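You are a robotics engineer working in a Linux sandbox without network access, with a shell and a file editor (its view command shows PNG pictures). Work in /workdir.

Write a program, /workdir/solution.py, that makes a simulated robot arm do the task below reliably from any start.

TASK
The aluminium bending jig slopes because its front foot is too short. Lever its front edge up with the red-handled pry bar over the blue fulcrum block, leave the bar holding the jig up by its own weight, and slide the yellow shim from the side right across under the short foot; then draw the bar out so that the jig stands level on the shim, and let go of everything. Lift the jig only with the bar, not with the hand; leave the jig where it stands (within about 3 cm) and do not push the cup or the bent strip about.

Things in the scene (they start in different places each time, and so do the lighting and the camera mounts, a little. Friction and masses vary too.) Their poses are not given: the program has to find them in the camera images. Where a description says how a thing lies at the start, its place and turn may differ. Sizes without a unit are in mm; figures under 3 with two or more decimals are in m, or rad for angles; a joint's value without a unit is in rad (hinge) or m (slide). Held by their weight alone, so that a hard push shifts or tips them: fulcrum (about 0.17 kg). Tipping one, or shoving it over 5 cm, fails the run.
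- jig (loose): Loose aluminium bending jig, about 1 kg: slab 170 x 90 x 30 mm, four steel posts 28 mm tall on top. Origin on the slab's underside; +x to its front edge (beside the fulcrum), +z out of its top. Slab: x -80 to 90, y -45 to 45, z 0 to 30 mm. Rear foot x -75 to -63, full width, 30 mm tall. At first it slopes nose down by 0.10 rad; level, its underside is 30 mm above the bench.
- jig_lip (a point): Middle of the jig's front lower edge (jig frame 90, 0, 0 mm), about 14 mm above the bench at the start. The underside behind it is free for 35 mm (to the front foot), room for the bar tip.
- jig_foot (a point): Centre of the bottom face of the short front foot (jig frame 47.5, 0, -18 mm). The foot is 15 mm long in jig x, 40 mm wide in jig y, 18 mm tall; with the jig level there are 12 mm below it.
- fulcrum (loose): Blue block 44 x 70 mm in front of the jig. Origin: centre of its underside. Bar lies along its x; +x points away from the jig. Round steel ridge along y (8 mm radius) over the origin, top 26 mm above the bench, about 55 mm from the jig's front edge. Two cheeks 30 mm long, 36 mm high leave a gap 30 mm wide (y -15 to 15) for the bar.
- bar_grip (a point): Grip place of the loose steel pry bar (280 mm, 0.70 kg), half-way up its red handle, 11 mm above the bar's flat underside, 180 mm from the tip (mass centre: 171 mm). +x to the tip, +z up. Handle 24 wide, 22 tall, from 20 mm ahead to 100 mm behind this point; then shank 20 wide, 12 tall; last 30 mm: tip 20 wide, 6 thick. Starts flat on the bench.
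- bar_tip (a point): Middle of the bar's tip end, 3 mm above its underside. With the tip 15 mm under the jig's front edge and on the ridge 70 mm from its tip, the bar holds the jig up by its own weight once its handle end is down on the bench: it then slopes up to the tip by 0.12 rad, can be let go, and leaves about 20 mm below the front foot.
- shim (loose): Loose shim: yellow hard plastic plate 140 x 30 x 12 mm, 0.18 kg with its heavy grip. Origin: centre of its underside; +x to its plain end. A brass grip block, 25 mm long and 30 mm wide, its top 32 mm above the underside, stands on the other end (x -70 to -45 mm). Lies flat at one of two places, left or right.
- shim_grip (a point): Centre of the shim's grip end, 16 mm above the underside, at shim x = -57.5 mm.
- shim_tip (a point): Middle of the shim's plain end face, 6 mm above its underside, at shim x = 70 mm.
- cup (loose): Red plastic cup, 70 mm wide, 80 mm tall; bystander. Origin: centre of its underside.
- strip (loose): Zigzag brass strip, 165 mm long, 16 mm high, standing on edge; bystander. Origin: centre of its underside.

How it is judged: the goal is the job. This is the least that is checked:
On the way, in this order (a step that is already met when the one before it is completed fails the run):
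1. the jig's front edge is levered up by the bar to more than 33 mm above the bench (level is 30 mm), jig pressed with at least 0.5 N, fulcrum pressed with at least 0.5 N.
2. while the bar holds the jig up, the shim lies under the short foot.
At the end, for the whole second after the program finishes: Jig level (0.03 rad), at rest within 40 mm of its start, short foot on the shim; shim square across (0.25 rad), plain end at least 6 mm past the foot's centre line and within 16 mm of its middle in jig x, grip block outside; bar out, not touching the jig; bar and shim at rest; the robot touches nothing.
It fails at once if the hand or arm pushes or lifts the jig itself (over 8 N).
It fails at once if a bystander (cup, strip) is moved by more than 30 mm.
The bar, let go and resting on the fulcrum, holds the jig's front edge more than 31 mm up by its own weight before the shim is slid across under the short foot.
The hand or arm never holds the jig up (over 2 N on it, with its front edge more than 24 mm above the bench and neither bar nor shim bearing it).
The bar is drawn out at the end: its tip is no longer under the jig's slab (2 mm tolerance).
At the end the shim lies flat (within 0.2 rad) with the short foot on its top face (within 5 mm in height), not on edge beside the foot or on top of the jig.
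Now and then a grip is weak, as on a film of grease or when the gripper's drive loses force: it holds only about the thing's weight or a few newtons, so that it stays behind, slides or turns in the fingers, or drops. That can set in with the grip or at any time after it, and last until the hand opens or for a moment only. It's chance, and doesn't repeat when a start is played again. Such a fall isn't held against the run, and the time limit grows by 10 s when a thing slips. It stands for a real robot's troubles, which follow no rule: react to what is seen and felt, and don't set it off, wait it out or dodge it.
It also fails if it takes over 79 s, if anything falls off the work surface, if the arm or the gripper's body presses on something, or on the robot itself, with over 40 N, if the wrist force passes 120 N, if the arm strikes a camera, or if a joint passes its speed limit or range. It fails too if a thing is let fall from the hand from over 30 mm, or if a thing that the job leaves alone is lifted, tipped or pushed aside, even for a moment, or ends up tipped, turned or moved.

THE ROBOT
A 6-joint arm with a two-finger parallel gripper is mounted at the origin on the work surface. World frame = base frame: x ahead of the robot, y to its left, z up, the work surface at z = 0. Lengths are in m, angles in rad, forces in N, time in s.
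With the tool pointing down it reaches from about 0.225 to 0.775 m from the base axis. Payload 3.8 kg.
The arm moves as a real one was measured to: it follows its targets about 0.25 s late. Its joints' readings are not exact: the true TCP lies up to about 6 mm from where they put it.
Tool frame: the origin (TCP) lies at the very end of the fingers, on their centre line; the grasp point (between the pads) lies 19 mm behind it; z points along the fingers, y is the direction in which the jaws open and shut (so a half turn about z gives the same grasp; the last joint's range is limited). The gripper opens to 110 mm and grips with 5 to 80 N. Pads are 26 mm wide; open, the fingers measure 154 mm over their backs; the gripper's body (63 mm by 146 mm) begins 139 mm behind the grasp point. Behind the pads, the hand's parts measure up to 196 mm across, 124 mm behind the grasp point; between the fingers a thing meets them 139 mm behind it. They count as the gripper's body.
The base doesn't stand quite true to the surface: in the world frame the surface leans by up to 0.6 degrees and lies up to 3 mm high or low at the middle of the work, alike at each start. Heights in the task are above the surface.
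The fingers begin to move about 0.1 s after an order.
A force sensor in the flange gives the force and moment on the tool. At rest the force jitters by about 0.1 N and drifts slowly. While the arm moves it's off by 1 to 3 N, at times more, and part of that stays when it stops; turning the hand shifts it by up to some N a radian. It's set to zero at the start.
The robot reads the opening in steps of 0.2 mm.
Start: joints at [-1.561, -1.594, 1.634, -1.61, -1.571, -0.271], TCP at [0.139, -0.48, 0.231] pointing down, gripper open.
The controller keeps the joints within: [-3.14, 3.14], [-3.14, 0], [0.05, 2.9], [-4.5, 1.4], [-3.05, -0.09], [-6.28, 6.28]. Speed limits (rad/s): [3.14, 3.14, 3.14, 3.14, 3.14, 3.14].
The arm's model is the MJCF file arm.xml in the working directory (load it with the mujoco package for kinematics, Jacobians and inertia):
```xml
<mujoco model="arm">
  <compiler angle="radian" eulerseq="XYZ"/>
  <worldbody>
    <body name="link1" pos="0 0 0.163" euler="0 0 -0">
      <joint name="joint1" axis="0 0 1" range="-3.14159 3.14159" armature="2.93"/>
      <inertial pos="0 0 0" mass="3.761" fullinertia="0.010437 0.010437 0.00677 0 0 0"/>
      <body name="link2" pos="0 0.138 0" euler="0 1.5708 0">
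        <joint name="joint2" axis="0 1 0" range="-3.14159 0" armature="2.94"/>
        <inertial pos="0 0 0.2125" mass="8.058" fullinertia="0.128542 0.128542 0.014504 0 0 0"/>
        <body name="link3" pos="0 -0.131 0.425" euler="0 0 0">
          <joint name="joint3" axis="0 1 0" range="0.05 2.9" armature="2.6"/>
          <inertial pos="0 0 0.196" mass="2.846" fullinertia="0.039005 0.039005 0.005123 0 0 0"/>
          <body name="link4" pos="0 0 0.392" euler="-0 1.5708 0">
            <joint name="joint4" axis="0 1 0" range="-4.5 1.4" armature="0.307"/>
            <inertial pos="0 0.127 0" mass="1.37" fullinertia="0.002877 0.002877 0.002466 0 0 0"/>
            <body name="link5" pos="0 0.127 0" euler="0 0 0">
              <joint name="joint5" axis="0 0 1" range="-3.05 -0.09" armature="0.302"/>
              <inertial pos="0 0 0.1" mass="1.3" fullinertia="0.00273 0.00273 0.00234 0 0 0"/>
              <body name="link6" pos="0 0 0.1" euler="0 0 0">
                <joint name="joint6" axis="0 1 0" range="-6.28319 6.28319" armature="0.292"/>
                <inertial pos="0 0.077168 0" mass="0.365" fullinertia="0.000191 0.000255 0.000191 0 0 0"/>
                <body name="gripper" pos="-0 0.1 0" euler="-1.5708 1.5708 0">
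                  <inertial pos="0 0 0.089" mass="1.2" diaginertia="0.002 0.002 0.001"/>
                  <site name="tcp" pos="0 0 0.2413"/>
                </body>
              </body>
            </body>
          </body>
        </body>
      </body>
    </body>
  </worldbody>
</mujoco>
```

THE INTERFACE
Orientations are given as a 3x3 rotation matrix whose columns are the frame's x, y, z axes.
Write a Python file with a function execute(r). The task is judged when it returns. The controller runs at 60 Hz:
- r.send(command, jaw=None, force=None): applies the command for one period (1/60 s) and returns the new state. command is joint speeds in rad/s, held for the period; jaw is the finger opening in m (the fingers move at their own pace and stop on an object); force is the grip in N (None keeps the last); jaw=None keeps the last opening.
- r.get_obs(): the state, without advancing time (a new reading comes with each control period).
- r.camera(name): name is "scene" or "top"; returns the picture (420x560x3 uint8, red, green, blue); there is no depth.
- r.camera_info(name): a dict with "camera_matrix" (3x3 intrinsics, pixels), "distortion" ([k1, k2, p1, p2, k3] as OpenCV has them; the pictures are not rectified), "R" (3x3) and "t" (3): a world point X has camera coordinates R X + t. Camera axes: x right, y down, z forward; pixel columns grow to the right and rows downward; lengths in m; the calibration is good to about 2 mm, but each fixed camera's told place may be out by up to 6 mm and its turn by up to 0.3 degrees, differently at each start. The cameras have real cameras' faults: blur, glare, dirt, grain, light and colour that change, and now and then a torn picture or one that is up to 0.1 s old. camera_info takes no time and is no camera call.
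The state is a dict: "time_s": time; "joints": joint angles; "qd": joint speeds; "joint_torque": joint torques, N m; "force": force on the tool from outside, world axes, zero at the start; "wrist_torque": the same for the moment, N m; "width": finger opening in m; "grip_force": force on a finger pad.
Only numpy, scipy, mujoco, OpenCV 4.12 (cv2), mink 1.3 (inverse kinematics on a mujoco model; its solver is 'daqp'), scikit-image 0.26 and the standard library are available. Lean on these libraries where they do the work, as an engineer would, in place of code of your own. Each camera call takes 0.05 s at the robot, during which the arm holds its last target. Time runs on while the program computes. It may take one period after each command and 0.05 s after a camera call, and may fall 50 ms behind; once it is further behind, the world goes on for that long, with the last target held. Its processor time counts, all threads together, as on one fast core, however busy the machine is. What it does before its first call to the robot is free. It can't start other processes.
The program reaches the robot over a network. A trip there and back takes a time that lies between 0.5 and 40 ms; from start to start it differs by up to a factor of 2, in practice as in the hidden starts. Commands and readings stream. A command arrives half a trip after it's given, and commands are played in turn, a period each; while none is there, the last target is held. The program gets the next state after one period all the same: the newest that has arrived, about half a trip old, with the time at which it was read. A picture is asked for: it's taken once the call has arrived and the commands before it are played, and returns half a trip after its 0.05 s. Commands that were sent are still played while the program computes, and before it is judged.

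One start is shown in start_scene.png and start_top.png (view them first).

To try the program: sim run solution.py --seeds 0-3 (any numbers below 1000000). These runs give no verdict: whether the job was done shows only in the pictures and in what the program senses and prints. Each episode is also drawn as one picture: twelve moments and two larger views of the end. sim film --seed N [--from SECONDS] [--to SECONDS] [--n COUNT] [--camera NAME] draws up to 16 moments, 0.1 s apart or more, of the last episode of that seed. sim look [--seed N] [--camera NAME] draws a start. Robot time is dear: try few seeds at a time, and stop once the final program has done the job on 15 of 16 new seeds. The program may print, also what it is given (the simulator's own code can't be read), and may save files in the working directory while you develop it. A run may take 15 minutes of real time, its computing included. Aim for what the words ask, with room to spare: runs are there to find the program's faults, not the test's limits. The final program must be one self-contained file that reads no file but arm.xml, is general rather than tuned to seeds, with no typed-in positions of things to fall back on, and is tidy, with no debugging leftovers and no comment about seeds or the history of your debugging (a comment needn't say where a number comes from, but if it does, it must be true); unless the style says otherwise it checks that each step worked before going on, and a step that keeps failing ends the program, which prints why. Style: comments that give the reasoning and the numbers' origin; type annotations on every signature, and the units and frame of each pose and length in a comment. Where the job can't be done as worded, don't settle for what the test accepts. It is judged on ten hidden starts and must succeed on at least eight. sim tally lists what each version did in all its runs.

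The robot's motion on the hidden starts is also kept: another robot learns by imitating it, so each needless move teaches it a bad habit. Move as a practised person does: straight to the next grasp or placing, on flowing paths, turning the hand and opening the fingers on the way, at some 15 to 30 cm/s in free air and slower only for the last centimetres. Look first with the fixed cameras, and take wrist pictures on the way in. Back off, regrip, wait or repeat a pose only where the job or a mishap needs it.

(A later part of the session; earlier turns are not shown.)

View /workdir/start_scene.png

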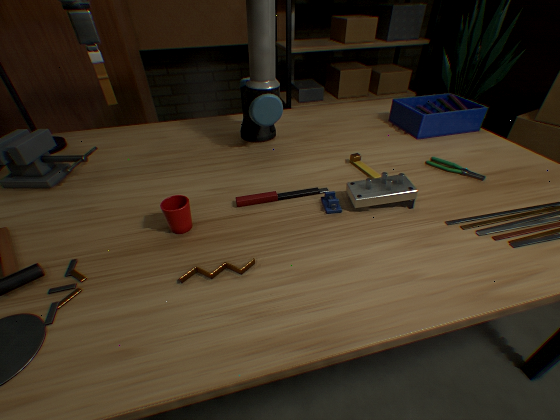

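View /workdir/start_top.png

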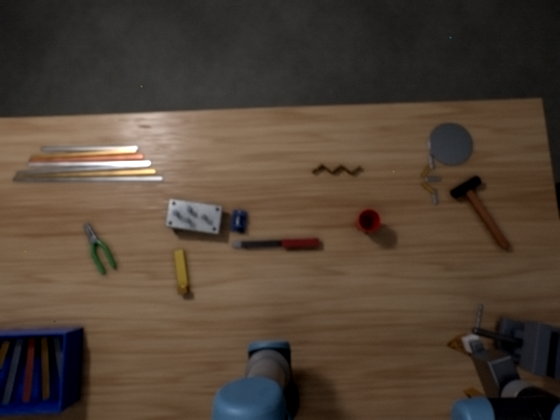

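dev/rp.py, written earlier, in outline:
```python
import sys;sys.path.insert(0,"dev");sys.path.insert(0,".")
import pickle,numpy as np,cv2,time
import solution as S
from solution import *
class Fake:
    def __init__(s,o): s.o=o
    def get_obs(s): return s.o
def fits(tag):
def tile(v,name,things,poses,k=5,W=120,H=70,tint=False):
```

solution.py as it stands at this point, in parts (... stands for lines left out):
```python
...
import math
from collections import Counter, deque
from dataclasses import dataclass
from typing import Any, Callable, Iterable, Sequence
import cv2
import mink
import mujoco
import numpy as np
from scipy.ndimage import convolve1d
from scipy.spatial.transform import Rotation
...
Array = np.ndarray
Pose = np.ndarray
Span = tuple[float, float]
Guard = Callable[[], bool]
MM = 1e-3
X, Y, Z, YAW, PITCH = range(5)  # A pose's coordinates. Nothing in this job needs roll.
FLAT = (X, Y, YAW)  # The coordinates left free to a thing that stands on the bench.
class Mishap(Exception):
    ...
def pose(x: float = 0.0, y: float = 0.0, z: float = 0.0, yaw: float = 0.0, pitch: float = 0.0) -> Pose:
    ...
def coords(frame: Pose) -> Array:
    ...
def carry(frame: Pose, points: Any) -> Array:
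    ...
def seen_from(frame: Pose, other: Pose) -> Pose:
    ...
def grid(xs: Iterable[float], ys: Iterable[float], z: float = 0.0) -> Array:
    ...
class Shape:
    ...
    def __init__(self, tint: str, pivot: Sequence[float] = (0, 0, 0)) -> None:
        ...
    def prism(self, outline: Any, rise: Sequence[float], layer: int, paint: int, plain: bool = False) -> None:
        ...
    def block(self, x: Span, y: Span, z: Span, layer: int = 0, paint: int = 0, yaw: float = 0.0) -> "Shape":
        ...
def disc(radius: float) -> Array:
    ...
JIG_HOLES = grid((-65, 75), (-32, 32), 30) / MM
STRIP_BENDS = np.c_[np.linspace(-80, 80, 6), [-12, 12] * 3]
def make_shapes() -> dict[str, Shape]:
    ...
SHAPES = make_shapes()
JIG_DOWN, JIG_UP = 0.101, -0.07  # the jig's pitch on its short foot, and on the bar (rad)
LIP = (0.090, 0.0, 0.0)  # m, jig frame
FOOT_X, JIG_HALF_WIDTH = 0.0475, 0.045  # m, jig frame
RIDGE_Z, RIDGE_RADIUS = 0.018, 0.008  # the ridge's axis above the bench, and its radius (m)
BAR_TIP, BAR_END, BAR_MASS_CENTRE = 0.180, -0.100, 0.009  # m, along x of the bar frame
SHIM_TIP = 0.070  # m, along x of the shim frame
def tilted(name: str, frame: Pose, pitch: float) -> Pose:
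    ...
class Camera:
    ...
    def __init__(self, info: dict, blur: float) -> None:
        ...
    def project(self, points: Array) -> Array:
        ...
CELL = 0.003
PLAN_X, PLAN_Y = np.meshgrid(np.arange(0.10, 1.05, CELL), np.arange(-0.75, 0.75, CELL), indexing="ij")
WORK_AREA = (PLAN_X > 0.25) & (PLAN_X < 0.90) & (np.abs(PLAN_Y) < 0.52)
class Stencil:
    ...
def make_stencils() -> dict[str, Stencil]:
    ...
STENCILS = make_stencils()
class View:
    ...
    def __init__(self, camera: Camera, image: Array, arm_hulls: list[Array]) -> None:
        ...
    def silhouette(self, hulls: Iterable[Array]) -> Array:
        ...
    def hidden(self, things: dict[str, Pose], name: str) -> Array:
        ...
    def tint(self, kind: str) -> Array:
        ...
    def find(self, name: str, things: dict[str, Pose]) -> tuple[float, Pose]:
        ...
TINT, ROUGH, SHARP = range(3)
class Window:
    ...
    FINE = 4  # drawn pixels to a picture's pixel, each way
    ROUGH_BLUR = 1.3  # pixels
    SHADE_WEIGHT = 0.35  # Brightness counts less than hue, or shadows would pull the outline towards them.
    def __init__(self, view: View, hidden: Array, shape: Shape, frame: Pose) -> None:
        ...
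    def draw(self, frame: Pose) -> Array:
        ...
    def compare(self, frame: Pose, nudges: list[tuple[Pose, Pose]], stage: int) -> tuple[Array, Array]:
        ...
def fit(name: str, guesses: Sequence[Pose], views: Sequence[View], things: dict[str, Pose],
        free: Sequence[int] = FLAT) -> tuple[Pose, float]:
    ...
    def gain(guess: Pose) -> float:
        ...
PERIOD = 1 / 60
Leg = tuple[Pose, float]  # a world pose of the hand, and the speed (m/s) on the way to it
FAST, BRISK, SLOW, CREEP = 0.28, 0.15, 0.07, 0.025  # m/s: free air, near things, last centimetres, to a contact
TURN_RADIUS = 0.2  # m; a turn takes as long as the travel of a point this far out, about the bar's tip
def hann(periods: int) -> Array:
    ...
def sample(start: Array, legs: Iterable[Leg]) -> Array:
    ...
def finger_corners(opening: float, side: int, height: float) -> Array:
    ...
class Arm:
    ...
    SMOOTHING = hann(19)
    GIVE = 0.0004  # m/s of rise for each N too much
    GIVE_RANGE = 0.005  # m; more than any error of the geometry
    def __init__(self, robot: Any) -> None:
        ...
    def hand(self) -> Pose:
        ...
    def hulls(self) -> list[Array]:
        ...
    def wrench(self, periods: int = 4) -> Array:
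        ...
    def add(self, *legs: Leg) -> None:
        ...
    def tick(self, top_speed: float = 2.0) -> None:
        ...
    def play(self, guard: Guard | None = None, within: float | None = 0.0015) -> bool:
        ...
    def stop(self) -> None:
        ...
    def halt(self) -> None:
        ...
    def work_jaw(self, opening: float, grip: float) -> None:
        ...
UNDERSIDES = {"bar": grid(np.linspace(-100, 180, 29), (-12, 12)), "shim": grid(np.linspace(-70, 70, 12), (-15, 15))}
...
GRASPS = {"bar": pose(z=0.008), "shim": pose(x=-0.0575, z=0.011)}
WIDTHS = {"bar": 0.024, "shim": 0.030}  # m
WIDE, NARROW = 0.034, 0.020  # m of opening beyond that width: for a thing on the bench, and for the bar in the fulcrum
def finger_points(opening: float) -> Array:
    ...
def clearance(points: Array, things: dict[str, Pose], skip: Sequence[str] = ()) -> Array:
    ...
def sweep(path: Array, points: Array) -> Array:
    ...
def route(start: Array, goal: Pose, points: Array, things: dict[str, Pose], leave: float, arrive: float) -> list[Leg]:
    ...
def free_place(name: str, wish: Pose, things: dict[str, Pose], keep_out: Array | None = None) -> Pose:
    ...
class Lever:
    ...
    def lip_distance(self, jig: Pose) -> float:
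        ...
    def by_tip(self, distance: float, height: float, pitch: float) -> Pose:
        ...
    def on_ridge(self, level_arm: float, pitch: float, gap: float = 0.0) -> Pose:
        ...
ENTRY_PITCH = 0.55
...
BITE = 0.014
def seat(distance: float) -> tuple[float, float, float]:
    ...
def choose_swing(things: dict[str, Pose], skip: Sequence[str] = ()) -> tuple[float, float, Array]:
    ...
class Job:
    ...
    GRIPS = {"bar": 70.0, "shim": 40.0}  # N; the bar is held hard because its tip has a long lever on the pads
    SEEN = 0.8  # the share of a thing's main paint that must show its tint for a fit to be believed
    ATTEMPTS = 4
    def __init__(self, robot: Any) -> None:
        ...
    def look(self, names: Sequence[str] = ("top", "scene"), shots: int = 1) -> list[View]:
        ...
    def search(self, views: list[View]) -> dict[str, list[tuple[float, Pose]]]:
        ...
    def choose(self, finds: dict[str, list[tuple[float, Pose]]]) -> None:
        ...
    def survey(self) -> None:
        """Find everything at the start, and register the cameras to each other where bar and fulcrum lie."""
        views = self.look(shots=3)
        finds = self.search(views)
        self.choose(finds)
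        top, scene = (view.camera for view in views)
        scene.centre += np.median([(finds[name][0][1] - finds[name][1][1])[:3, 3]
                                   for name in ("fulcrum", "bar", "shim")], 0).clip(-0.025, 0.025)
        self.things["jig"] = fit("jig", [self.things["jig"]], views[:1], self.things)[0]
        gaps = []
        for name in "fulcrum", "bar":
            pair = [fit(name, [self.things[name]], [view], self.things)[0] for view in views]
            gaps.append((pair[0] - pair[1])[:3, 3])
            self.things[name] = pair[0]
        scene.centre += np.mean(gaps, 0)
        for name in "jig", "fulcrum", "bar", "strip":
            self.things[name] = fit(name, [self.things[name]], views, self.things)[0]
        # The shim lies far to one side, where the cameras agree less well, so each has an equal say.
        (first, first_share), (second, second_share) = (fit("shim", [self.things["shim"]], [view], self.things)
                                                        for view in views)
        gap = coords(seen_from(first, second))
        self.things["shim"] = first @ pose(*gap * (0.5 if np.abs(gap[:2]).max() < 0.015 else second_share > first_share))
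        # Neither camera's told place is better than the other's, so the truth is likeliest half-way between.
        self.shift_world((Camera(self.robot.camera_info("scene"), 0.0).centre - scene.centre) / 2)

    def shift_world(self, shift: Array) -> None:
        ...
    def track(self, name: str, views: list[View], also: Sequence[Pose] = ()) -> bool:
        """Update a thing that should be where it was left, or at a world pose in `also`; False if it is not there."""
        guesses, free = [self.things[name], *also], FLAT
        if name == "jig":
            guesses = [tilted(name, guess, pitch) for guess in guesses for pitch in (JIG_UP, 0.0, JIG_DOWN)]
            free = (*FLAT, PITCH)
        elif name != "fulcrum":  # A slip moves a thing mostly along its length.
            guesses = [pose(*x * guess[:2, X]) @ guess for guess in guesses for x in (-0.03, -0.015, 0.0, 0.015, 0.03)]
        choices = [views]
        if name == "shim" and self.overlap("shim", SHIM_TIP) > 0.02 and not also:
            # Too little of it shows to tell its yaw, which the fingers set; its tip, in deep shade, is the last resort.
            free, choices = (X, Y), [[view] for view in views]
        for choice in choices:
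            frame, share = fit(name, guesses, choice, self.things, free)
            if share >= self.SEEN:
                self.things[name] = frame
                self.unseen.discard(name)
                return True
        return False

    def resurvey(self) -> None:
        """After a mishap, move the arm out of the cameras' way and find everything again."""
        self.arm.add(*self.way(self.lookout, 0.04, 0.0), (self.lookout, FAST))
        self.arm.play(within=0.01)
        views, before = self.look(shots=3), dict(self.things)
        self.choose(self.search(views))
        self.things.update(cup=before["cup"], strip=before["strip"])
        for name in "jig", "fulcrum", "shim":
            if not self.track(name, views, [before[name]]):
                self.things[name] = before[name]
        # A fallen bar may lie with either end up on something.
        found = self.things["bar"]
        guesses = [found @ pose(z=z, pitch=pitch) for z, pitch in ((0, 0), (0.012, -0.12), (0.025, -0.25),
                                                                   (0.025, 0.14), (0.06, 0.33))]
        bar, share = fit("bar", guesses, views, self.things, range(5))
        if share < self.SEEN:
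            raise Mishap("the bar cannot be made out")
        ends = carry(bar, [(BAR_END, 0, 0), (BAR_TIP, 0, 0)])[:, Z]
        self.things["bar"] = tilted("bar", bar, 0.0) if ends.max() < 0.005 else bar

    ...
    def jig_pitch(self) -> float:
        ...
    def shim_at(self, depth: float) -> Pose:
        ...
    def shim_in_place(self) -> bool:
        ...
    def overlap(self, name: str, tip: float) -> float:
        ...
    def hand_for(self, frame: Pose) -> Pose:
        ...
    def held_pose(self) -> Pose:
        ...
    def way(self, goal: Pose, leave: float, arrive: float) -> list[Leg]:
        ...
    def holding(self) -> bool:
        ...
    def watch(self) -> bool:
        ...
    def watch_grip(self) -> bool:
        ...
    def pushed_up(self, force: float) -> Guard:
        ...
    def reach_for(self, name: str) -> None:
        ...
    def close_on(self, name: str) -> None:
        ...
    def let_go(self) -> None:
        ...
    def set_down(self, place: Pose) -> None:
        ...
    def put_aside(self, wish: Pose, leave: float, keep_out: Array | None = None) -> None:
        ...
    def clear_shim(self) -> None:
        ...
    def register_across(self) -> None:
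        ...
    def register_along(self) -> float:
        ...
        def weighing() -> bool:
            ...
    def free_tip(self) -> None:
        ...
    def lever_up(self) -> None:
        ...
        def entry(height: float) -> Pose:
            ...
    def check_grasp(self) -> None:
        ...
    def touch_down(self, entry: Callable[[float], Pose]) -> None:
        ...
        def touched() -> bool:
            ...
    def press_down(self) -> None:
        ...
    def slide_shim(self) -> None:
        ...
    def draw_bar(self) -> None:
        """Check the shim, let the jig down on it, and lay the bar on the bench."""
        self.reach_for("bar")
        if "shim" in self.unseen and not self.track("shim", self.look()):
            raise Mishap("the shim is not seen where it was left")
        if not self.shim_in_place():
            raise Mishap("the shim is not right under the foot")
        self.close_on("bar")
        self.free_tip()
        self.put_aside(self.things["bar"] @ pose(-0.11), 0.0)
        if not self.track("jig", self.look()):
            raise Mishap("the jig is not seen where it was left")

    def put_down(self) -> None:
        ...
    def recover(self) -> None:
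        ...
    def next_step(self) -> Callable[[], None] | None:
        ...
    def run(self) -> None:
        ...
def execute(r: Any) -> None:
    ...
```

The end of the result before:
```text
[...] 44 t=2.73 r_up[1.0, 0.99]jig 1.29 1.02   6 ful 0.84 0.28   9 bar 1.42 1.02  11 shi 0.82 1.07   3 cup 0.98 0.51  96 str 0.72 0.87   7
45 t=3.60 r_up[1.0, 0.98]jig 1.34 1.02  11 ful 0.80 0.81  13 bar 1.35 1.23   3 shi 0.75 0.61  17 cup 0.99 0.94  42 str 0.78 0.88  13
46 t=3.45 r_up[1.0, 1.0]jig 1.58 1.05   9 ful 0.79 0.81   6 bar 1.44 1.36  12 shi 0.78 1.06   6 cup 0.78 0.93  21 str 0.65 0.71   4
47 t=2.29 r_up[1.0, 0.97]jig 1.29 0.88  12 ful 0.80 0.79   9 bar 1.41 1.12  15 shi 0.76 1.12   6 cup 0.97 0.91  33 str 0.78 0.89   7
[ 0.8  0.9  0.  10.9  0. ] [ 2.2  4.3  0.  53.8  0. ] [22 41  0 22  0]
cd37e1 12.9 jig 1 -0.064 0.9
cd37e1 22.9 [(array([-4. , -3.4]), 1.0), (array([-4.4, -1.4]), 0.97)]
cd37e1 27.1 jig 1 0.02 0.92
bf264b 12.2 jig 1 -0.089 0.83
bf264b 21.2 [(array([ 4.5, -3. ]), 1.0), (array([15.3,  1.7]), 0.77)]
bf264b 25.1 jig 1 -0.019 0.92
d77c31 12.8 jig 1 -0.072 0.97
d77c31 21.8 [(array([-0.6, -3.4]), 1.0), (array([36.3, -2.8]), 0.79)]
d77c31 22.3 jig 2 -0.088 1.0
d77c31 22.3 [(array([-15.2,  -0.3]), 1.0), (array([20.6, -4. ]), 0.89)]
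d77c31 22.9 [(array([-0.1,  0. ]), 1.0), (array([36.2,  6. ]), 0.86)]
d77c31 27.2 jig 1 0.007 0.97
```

```bash
cd /workdir; export OMP_NUM_THREADS=1 OPENBLAS_NUM_THREADS=1; cat > dev/a6.py <<'E'
from rp import *
import mink
T=pickle.load(open('/tmp/things.pkl','rb')); ims=[]; out=[]
for s in range(48):
    d=pickle.load(open(f'data/s{s}.pkl','rb')); th=dict(T[s])
    class F(Fake):
        def camera_info(s,n): return d['info'][n]
    j=Job(F(dict(d['obs']))); j.things=th; arm=j.arm
    sw=choose_swing(th,['shim'])[0]; L=Lever(th['fulcrum']@pose(yaw=np.pi+sw)); low,la,high=seat(L.lip_distance(th['jig'])+BITE)
    th['bar']=L.on_ridge(la,high); th['shim']=j.shim_at(.035); th['jig']=tilted('jig',th['jig'],JIG_UP)
    H=th['bar']@GRASPS['bar']
    for c in sample(arm.end,[(H,3)]).tolist()+[coords(H)]*3:
        arm.task.set_target(mink.SE3.from_matrix(pose(*c)@arm.flip)); arm.target.integrate_inplace(mink.solve_ik(arm.target,[arm.task],1,'daqp',1e-5),1)
    arm.state=dict(joints=arm.target.q,width=.044)
    v=View(j.cameras['top'],d['top'][0],arm.hulls()); w=Window(v,v.hidden(th,'shim'),SHAPES['shim'],th['shim']); w.compare(th['shim'],[],SHARP); out.append(int(w.core.sum()))
    if s in(20,22,27,34,40,44,38,21,29): ims.append(cv2.resize(np.sort(d['scene'][:3],0)[1][130:330,160:460],None,fx=2,fy=2,interpolation=cv2.INTER_CUBIC))
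print(out); sheet(ims)
E
python dev/a6.py
```

View /workdir/pics/z.png

```text
[76, 73, 76, 75, 69, 71, 85, 75, 71, 70, 76, 75, 75, 72, 69, 72, 74, 69, 79, 75, 72, 74, 69, 79, 74, 74, 64, 72, 79, 77, 77, 74, 77, 75, 64, 71, 77, 80, 80, 75, 77, 76, 65, 69, 74, 77, 81, 78]
```

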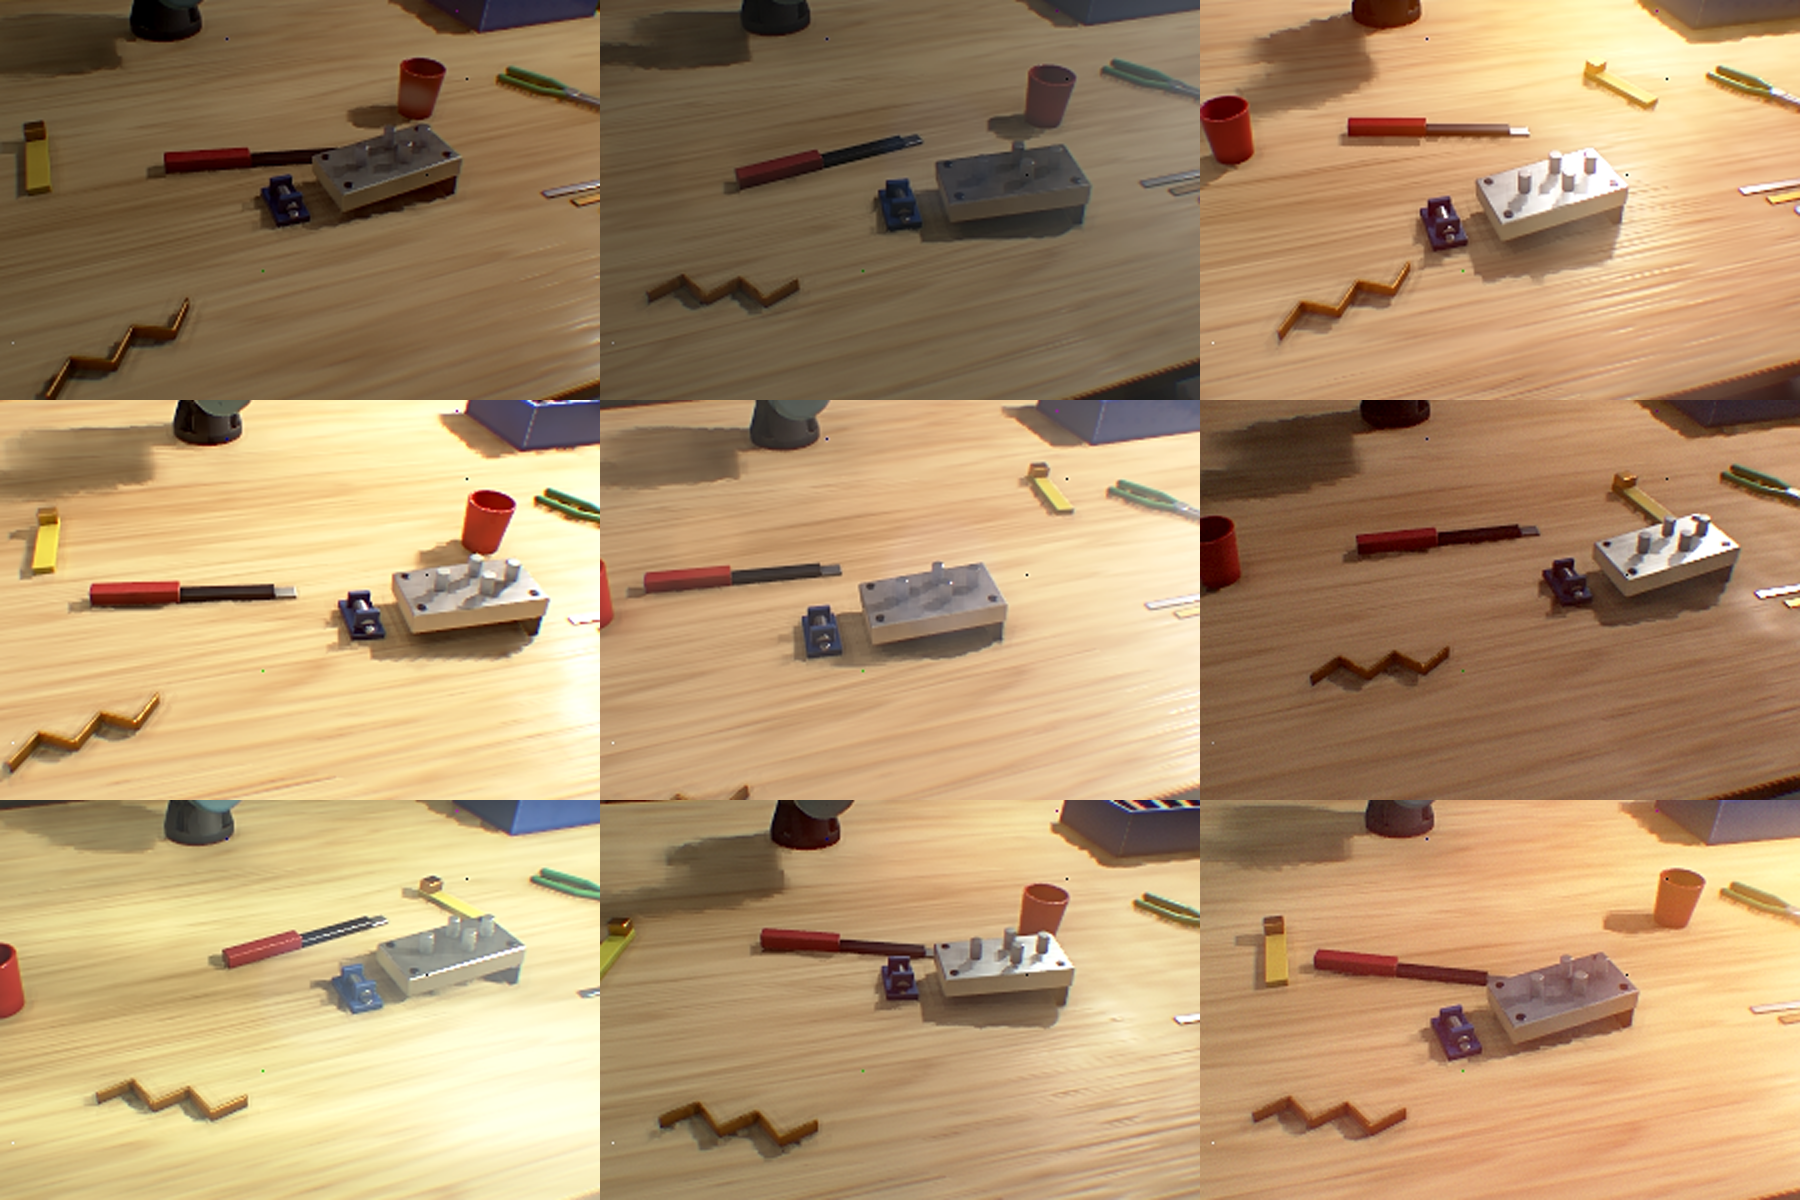

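```bash
cd /workdir; export OMP_NUM_THREADS=1 OPENBLAS_NUM_THREADS=1; python - <<'E'
s=open('solution.py').read()
def rep(a,b):
    global s
    assert s.count(a)==1,(s.count(a),a)
    s=s.replace(a,b)
a=s.index("        choices = [views]"); b=s.index("    def resurvey")
s=s[:a]+'''        if name == "shim" and self.overlap("shim", SHIM_TIP) > 0.02:
            # Its tip is in deep shade, and from above too little shows to tell its yaw, which the fingers set.
            views, free = views[:1], (X, Y)
        frame, share = fit(name, guesses, views, self.things, free)
        if share >= self.SEEN:
            self.things[name] = frame
            self.unseen.discard(name)
        return share >= self.SEEN

'''+s[b:]
rep('''        scene.centre += np.median([(finds[name][0][1] - finds[name][1][1])[:3, 3]
                                   for name in ("fulcrum", "bar", "shim")], 0).clip(-0.025, 0.025)
''','''        scene.centre += np.median([carry(a - b, (STENCILS[name].anchor, 0, 0))
                                   for name, ((_, a), (_, b)) in finds.items() if name != "cup"], 0)
''')
rep('self.track("shim", self.look())','self.track("shim", self.look(["top"]))')
rep('''                self.things[name] = before[name]
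''','''                self.things[name] = before[name]
        self.unseen.clear()
''')
open('solution.py','w').write(s)
E
python dev/off.py | cut -c1-95 | awk '{print $2,$3}' | tr '\n' ' '; sim run dev/run.py --seeds 0-1;  sim run dev/run.py --seeds 35
```

```text
t=0.99 D=54.7 t=1.05 D=56.8 t=0.95 D=54.4 t=1.07 D=56.7 t=0.96 D=55.1 t=0.96 D=58.7 t=1.02 D=52.7 t=1.04 D=57.1 t=0.89 D=52.5 t=1.10 D=53.4 t=0.98 D=55.5 t=1.16 D=57.7 t=0.95 D=55.6 t=1.03 D=59.2 t=0.93 D=54.7 t=0.94 D=55.4 t=1.04 D=54.4 t=1.09 D=58.0 t=1.07 D=49.7 t=0.99 D=56.8 t=0.90 D=55.6 t=0.96 D=55.2 t=1.29 D=57.7 t=1.07 D=54.0 t=0.86 D=53.5 t=0.84 D=58.7 t=0.99 D=51.7 t=0.94 D=50.6 t=0.96 D=59.5 t=0.78 D=58.0 t=0.88 D=52.4 t=0.98 D=54.0 t=0.88 D=54.5 t=0.91 D=54.8 t=1.25 D=56.6 t=0.92 D=58.8 t=1.14 D=53.6 t=0.98 D=56.8 t=1.00 D=51.7 t=0.89 D=54.9 t=1.09 D=54.3 t=0.84 D=53.2 t=0.98 D=58.8 t=0.81 D=55.4 t=1.01 D=56.5 t=0.95 D=55.5 t=1.06 D=51.6 t=1.09 D=51.4 seed 0: ran (37.88 s, 1.43 s of it while the program computed)
  peaks (forces smoothed over 0.04 s; joint_speed as a share of its limit): {'wrist_N': 17.18, 'joint_speed': 0.59}
  printed:
      0.0-  0.9 shift_world [-4.1  0.6  0. ]
      0.0-  0.9 survey 
      0.0-  3.8 reach_for 
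      3.8-  4.0 close_on (0.02784, '[-57.5   0.   11.2   0.   -0.1]')
      7.4-  7.7 let_go ('[ 435.3 -132.     0.  1256.3   -0. ]', '[ 511.4   87.1   -0.9 -174.7   -0.7]')
      0.0-  7.7 clear_shim 
      7.7- 10.2 reach_for 
     10.2- 10.5 close_on (0.02112, '[-0.1  0.   8.4  0.   0.2]')
        fit bar 2 d [-0.   2.6  0.   0.  -0. ] pitch -0.000 share 0.94 cpu 0.10
     10.5- 10.7 shift_world [ 2.5 -0.8 -0. ]
     11.2- 11.2 shift_world [-1.  -3.1  0. ]
     10.5- 11.2 register_along (np.float64(7.904665537397388), '[3.3 0.  8.4 0.  0.2]')
        fit bar 1 d [-0.7 -0.6 -6.4 -0.  19.9] pitch 0.567 share 0.93 cpu 0.16
     12.9- 13.1 check_grasp 
     12.9- 15.5 touch_down dz -1.0 at [ 627.6 -175.    93.1 1373.2  550.1]
     15.5- 18.3 press_down 
     18.3- 18.7 let_go ('[ 625.9 -185.    16.9 1372.7  -92.6]', '[ 512.9   83.2    0.  -174.7   -0. ]')
        fit jig 2 d [ -4.5  -0.1   6.2   3.5 -91.1] pitch -0.091 share 1.00 cpu 0.17
        fit bar 2 d [ 8.8 -4.7 -0.8 47.1 -0.1] pitch -0.093 share 0.98 cpu 0.10
     18.7- 21.5 reach_for 
     21.5- 21.8 close_on (0.027120000000000002, '[-57.5   0.   11.2   0.   -0. ]')
     24.1- 24.4 let_go ('[ 632.2 -177.3   16.9 1420.   -92.6]', '[ 635.7   22.9    0.6 -171.1   -0.3]')
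     18.7- 24.4 slide_shim 
     24.4- 27.0 reach_for 
        fit shim 1 d [-39.4   2.3   0.  -81.6  -0. ] pitch -0.000 share 0.50 cpu 0.07
    At 27.1 s, in draw_bar: the shim is not seen where it was left.
        fit jig 2 d [ -2.7   0.4   6.7   6.2 -98.9] pitch -0.099 share 1.00 cpu 0.20
        fit shim 2 d [29.2  1.2  0.  15.4 -0. ] pitch -0.000 share 1.00 cpu 0.08
     27.4- 28.0 reach_for 
     28.0- 28.3 close_on (0.018000000000000002, '[-0.2  0.   8.   0.   0.3]')
    At 29.0 s, in draw_bar: the bar slipped out of the fingers.
     29.0- 29.4 let_go ('[ 632.2 -177.6   26.6 1419.9   11.2]', '[ 635.1   24.2    0.  -155.7   -0. ]')
        fit jig 2 d [ -2.7   2.4   6.2  29.1 -92.4] pitch -0.092 share 1.00 cpu 0.22
        fit bar 2 d [ 30.5  11.8  -2.8 -94.9  -0.4] pitch -0.093 share 0.97 cpu 0.10
     29.7- 31.2 reach_for 
     31.2- 31.5 close_on (0.01776, '[-0.1  0.   8.3  0.   0.3]')
     35.1- 35.4 let_go ('[ 593.9 -300.9    3.2 1324.7    0.1]', '[ 635.1   24.2    0.  -155.7   -0. ]')
        fit jig 2 d [ 0.   0.2  0.4 -0.  -6.2] pitch -0.006 share 1.00 cpu 0.12
     29.7- 35.6 draw_bar 
    Done: the jig stands on the shim, pitched by -0.006 rad.
    saved r_69f322
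seed 1: ran (42.78 s, 2.19 s of it while the program computed)
  peaks (forces smoothed over 0.04 s; joint_speed as a share of its limit): {'wrist_N': 9.13, 'joint_speed': 0.54}
  printed:
      0.0-  0.9 shift_world [ 5.2 -3.9  0. ]
      0.0-  0.9 survey 
      0.0-  4.1 reach_for 
      4.1-  4.4 close_on (0.02136, '[-0.   0.   8.3  0.   0.1]')
        fit bar 2 d [ 0.5  0.9  0.   0.  -0. ] pitch -0.000 share 0.99 cpu 0.09
      4.4-  4.6 shift_world [ 0.9 -0.2 -0. ]
      5.2-  5.2 shift_world [-1.9 -9.4  0. ]
      4.4-  5.2 register_along (np.float64(6.871956323541792), '[9.1 0.  8.3 0.  0.1]')
        fit bar 1 d [ 2.6 -0.3  0.7 -0.  10.6] pitch 0.557 share 0.95 cpu 0.17
      6.8-  7.0 check_grasp 
      6.8-  9.3 touch_down dz 0.2 at [ 716.3 -158.9   92.9 1676.8  548.9]
      9.3- 12.8 press_down 
     12.8- 13.1 let_go ('[ 742.9 -159.1   14.5 1936.  -133.3]', '[ 481.7  271.     0.  -391.5   -0. ]')
        fit jig 2 d [ -2.1   0.7   6.    9.2 -88.7] pitch -0.089 share 1.00 cpu 0.21
        fit bar 2 d [  1.1   2.   -0.1 -10.1  -0. ] pitch -0.133 share 1.00 cpu 0.24
     13.1- 16.9 reach_for 
     16.9- 17.2 close_on (0.02808, '[-57.5   0.   11.2   0.   -0.1]')
     20.2- 20.6 let_go ('[ 742.9 -159.1   14.5 1936.  -133.3]', '[660.1  31.9   1.2 108.   -0.4]')
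     13.1- 20.6 slide_shim 
     20.6- 23.3 reach_for 
        fit shim 1 d [-34.2  -4.3   0.   42.1  -0. ] pitch -0.000 share 0.95 cpu 0.04
    At 23.4 s, in draw_bar: the shim is not right under the foot.
        fit jig 2 d [ -3.    0.2   6.   -1.4 -89.2] pitch -0.089 share 1.00 cpu 0.24
        fit shim 1 d [29.7  0.6  0.  -0.  -0. ] pitch -0.000 share 0.96 cpu 0.06
     23.7- 26.8 reach_for 
    At 27.2 s, in slide_shim: the fingers did not close properly on the shim.
     27.2- 27.6 let_go ('[ 742.9 -159.1   14.5 1936.  -133.3]', '[626.2  24.4   0.  150.1   0. ]')
        fit jig 2 d [ -3.1  -0.3   6.5   2.2 -95.7] pitch -0.096 share 1.00 cpu 0.22
        fit shim 1 d [-0. -0.  0.  0. -0.] pitch -0.000 share 0.00 cpu 0.01
        fit jig 2 d [ -0.5   0.5   1.6  -1.2 -23.1] pitch -0.093 share 1.00 cpu 0.28
        fit fulcrum 2 d [ 0.6 -0.5  0.  25.3 -0. ] pitch -0.000 share 0.98 cpu 0.08
        fit shim 2 d [61.4  4.   0.  27.8 -0. ] pitch -0.000 share 1.00 cpu 0.12
        fit bar 2 d [ -2.3   0.5 -10.7  45.2 128.9] pitch -0.121 share 1.00 cpu 0.37
     28.0- 32.5 resurvey 
     31.5- 36.0 reach_for 
     36.0- 36.2 close_on (0.02136, '[-0.1  0.   8.4  0.   0.3]')
     40.0- 40.3 let_go ('[ 659.3 -261.8    0.9 1930.1   -0.1]', '[656.6  33.    0.  178.   -0. ]')
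        fit jig 2 d [ -0.5   0.1   0.9  -7.  -13.4] pitch -0.013 share 1.00 cpu 0.12
     31.5- 40.5 draw_bar 
    Done: the jig stands on the shim, pitched by -0.013 rad.
    saved r_9c64a5
seed 0 drawn, picture: /workdir/pics/film_56_0.png
seed 1 drawn, picture: /workdir/pics/film_56_1.png
2 run
seed 35: ran (29.76 s, 1.29 s of it while the program computed)
  peaks (forces smoothed over 0.04 s; joint_speed as a share of its limit): {'wrist_N': 14.65, 'joint_speed': 0.51}
  printed:
      0.0-  0.9 shift_world [-0.2 -2.9  0. ]
      0.0-  0.9 survey 
      0.0-  3.9 reach_for 
      3.9-  4.2 close_on (0.02136, '[-0.   0.   8.2  0.   0. ]')
        fit bar 2 d [ 0.2 -0.1  0.   0.  -0. ] pitch -0.000 share 0.98 cpu 0.04
      4.2-  4.3 shift_world [-0.1  0.   0. ]
      4.9-  4.9 shift_world [-0.1 -0.5  0. ]
      4.2-  4.9 register_along (np.float64(7.752531356959426), '[0.3 0.  8.2 0.  0. ]')
        fit bar 1 d [ 1.6 -0.3  1.7 -0.  10.2] pitch 0.556 share 0.93 cpu 0.12
      6.5-  6.7 check_grasp 
      6.5-  9.3 touch_down dz -4.5 at [ 714.1 -111.1   93.  1672.   549.7]
      9.3- 12.2 press_down 
     12.2- 12.6 let_go ('[ 739.8 -121.3   18.2 1911.5  -93.8]', '[401.8 266.8   0.  -40.4  -0. ]')
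        fit jig 2 d [ -3.5  -0.4   6.2  -7.2 -91.8] pitch -0.092 share 1.00 cpu 0.22
        fit bar 2 d [ 3.4 -2.8 -0.3  9.6 -0. ] pitch -0.094 share 0.98 cpu 0.31
     12.6- 16.5 reach_for 
     16.5- 16.8 close_on (0.027120000000000002, '[-57.5   0.   11.2   0.   -0.1]')
     19.8- 20.1 let_go ('[ 739.8 -121.3   18.2 1911.5  -93.8]', '[656.   71.8   1.6 150.3  -0.2]')
     12.6- 20.1 slide_shim 
     20.1- 23.0 reach_for 
        fit shim 1 d [-4.7  1.5  0.  61.6 -0. ] pitch -0.000 share 1.00 cpu 0.06
     23.0- 23.3 close_on (0.01752, '[0.  0.  8.2 0.  0. ]')
     26.9- 27.3 let_go ('[ 656.4 -264.4    4.2 1911.7    0. ]', '[651.2  72.6   0.  211.8  -0. ]')
        fit jig 2 d [ 0.3 -0.1  0.  -1.  -0.6] pitch -0.001 share 1.00 cpu 0.20
     20.1- 27.5 draw_bar 
    Done: the jig stands on the shim, pitched by -0.001 rad.
    saved r_45a200
seed 35 drawn, picture: /workdir/pics/film_57_35.png
1 run
```

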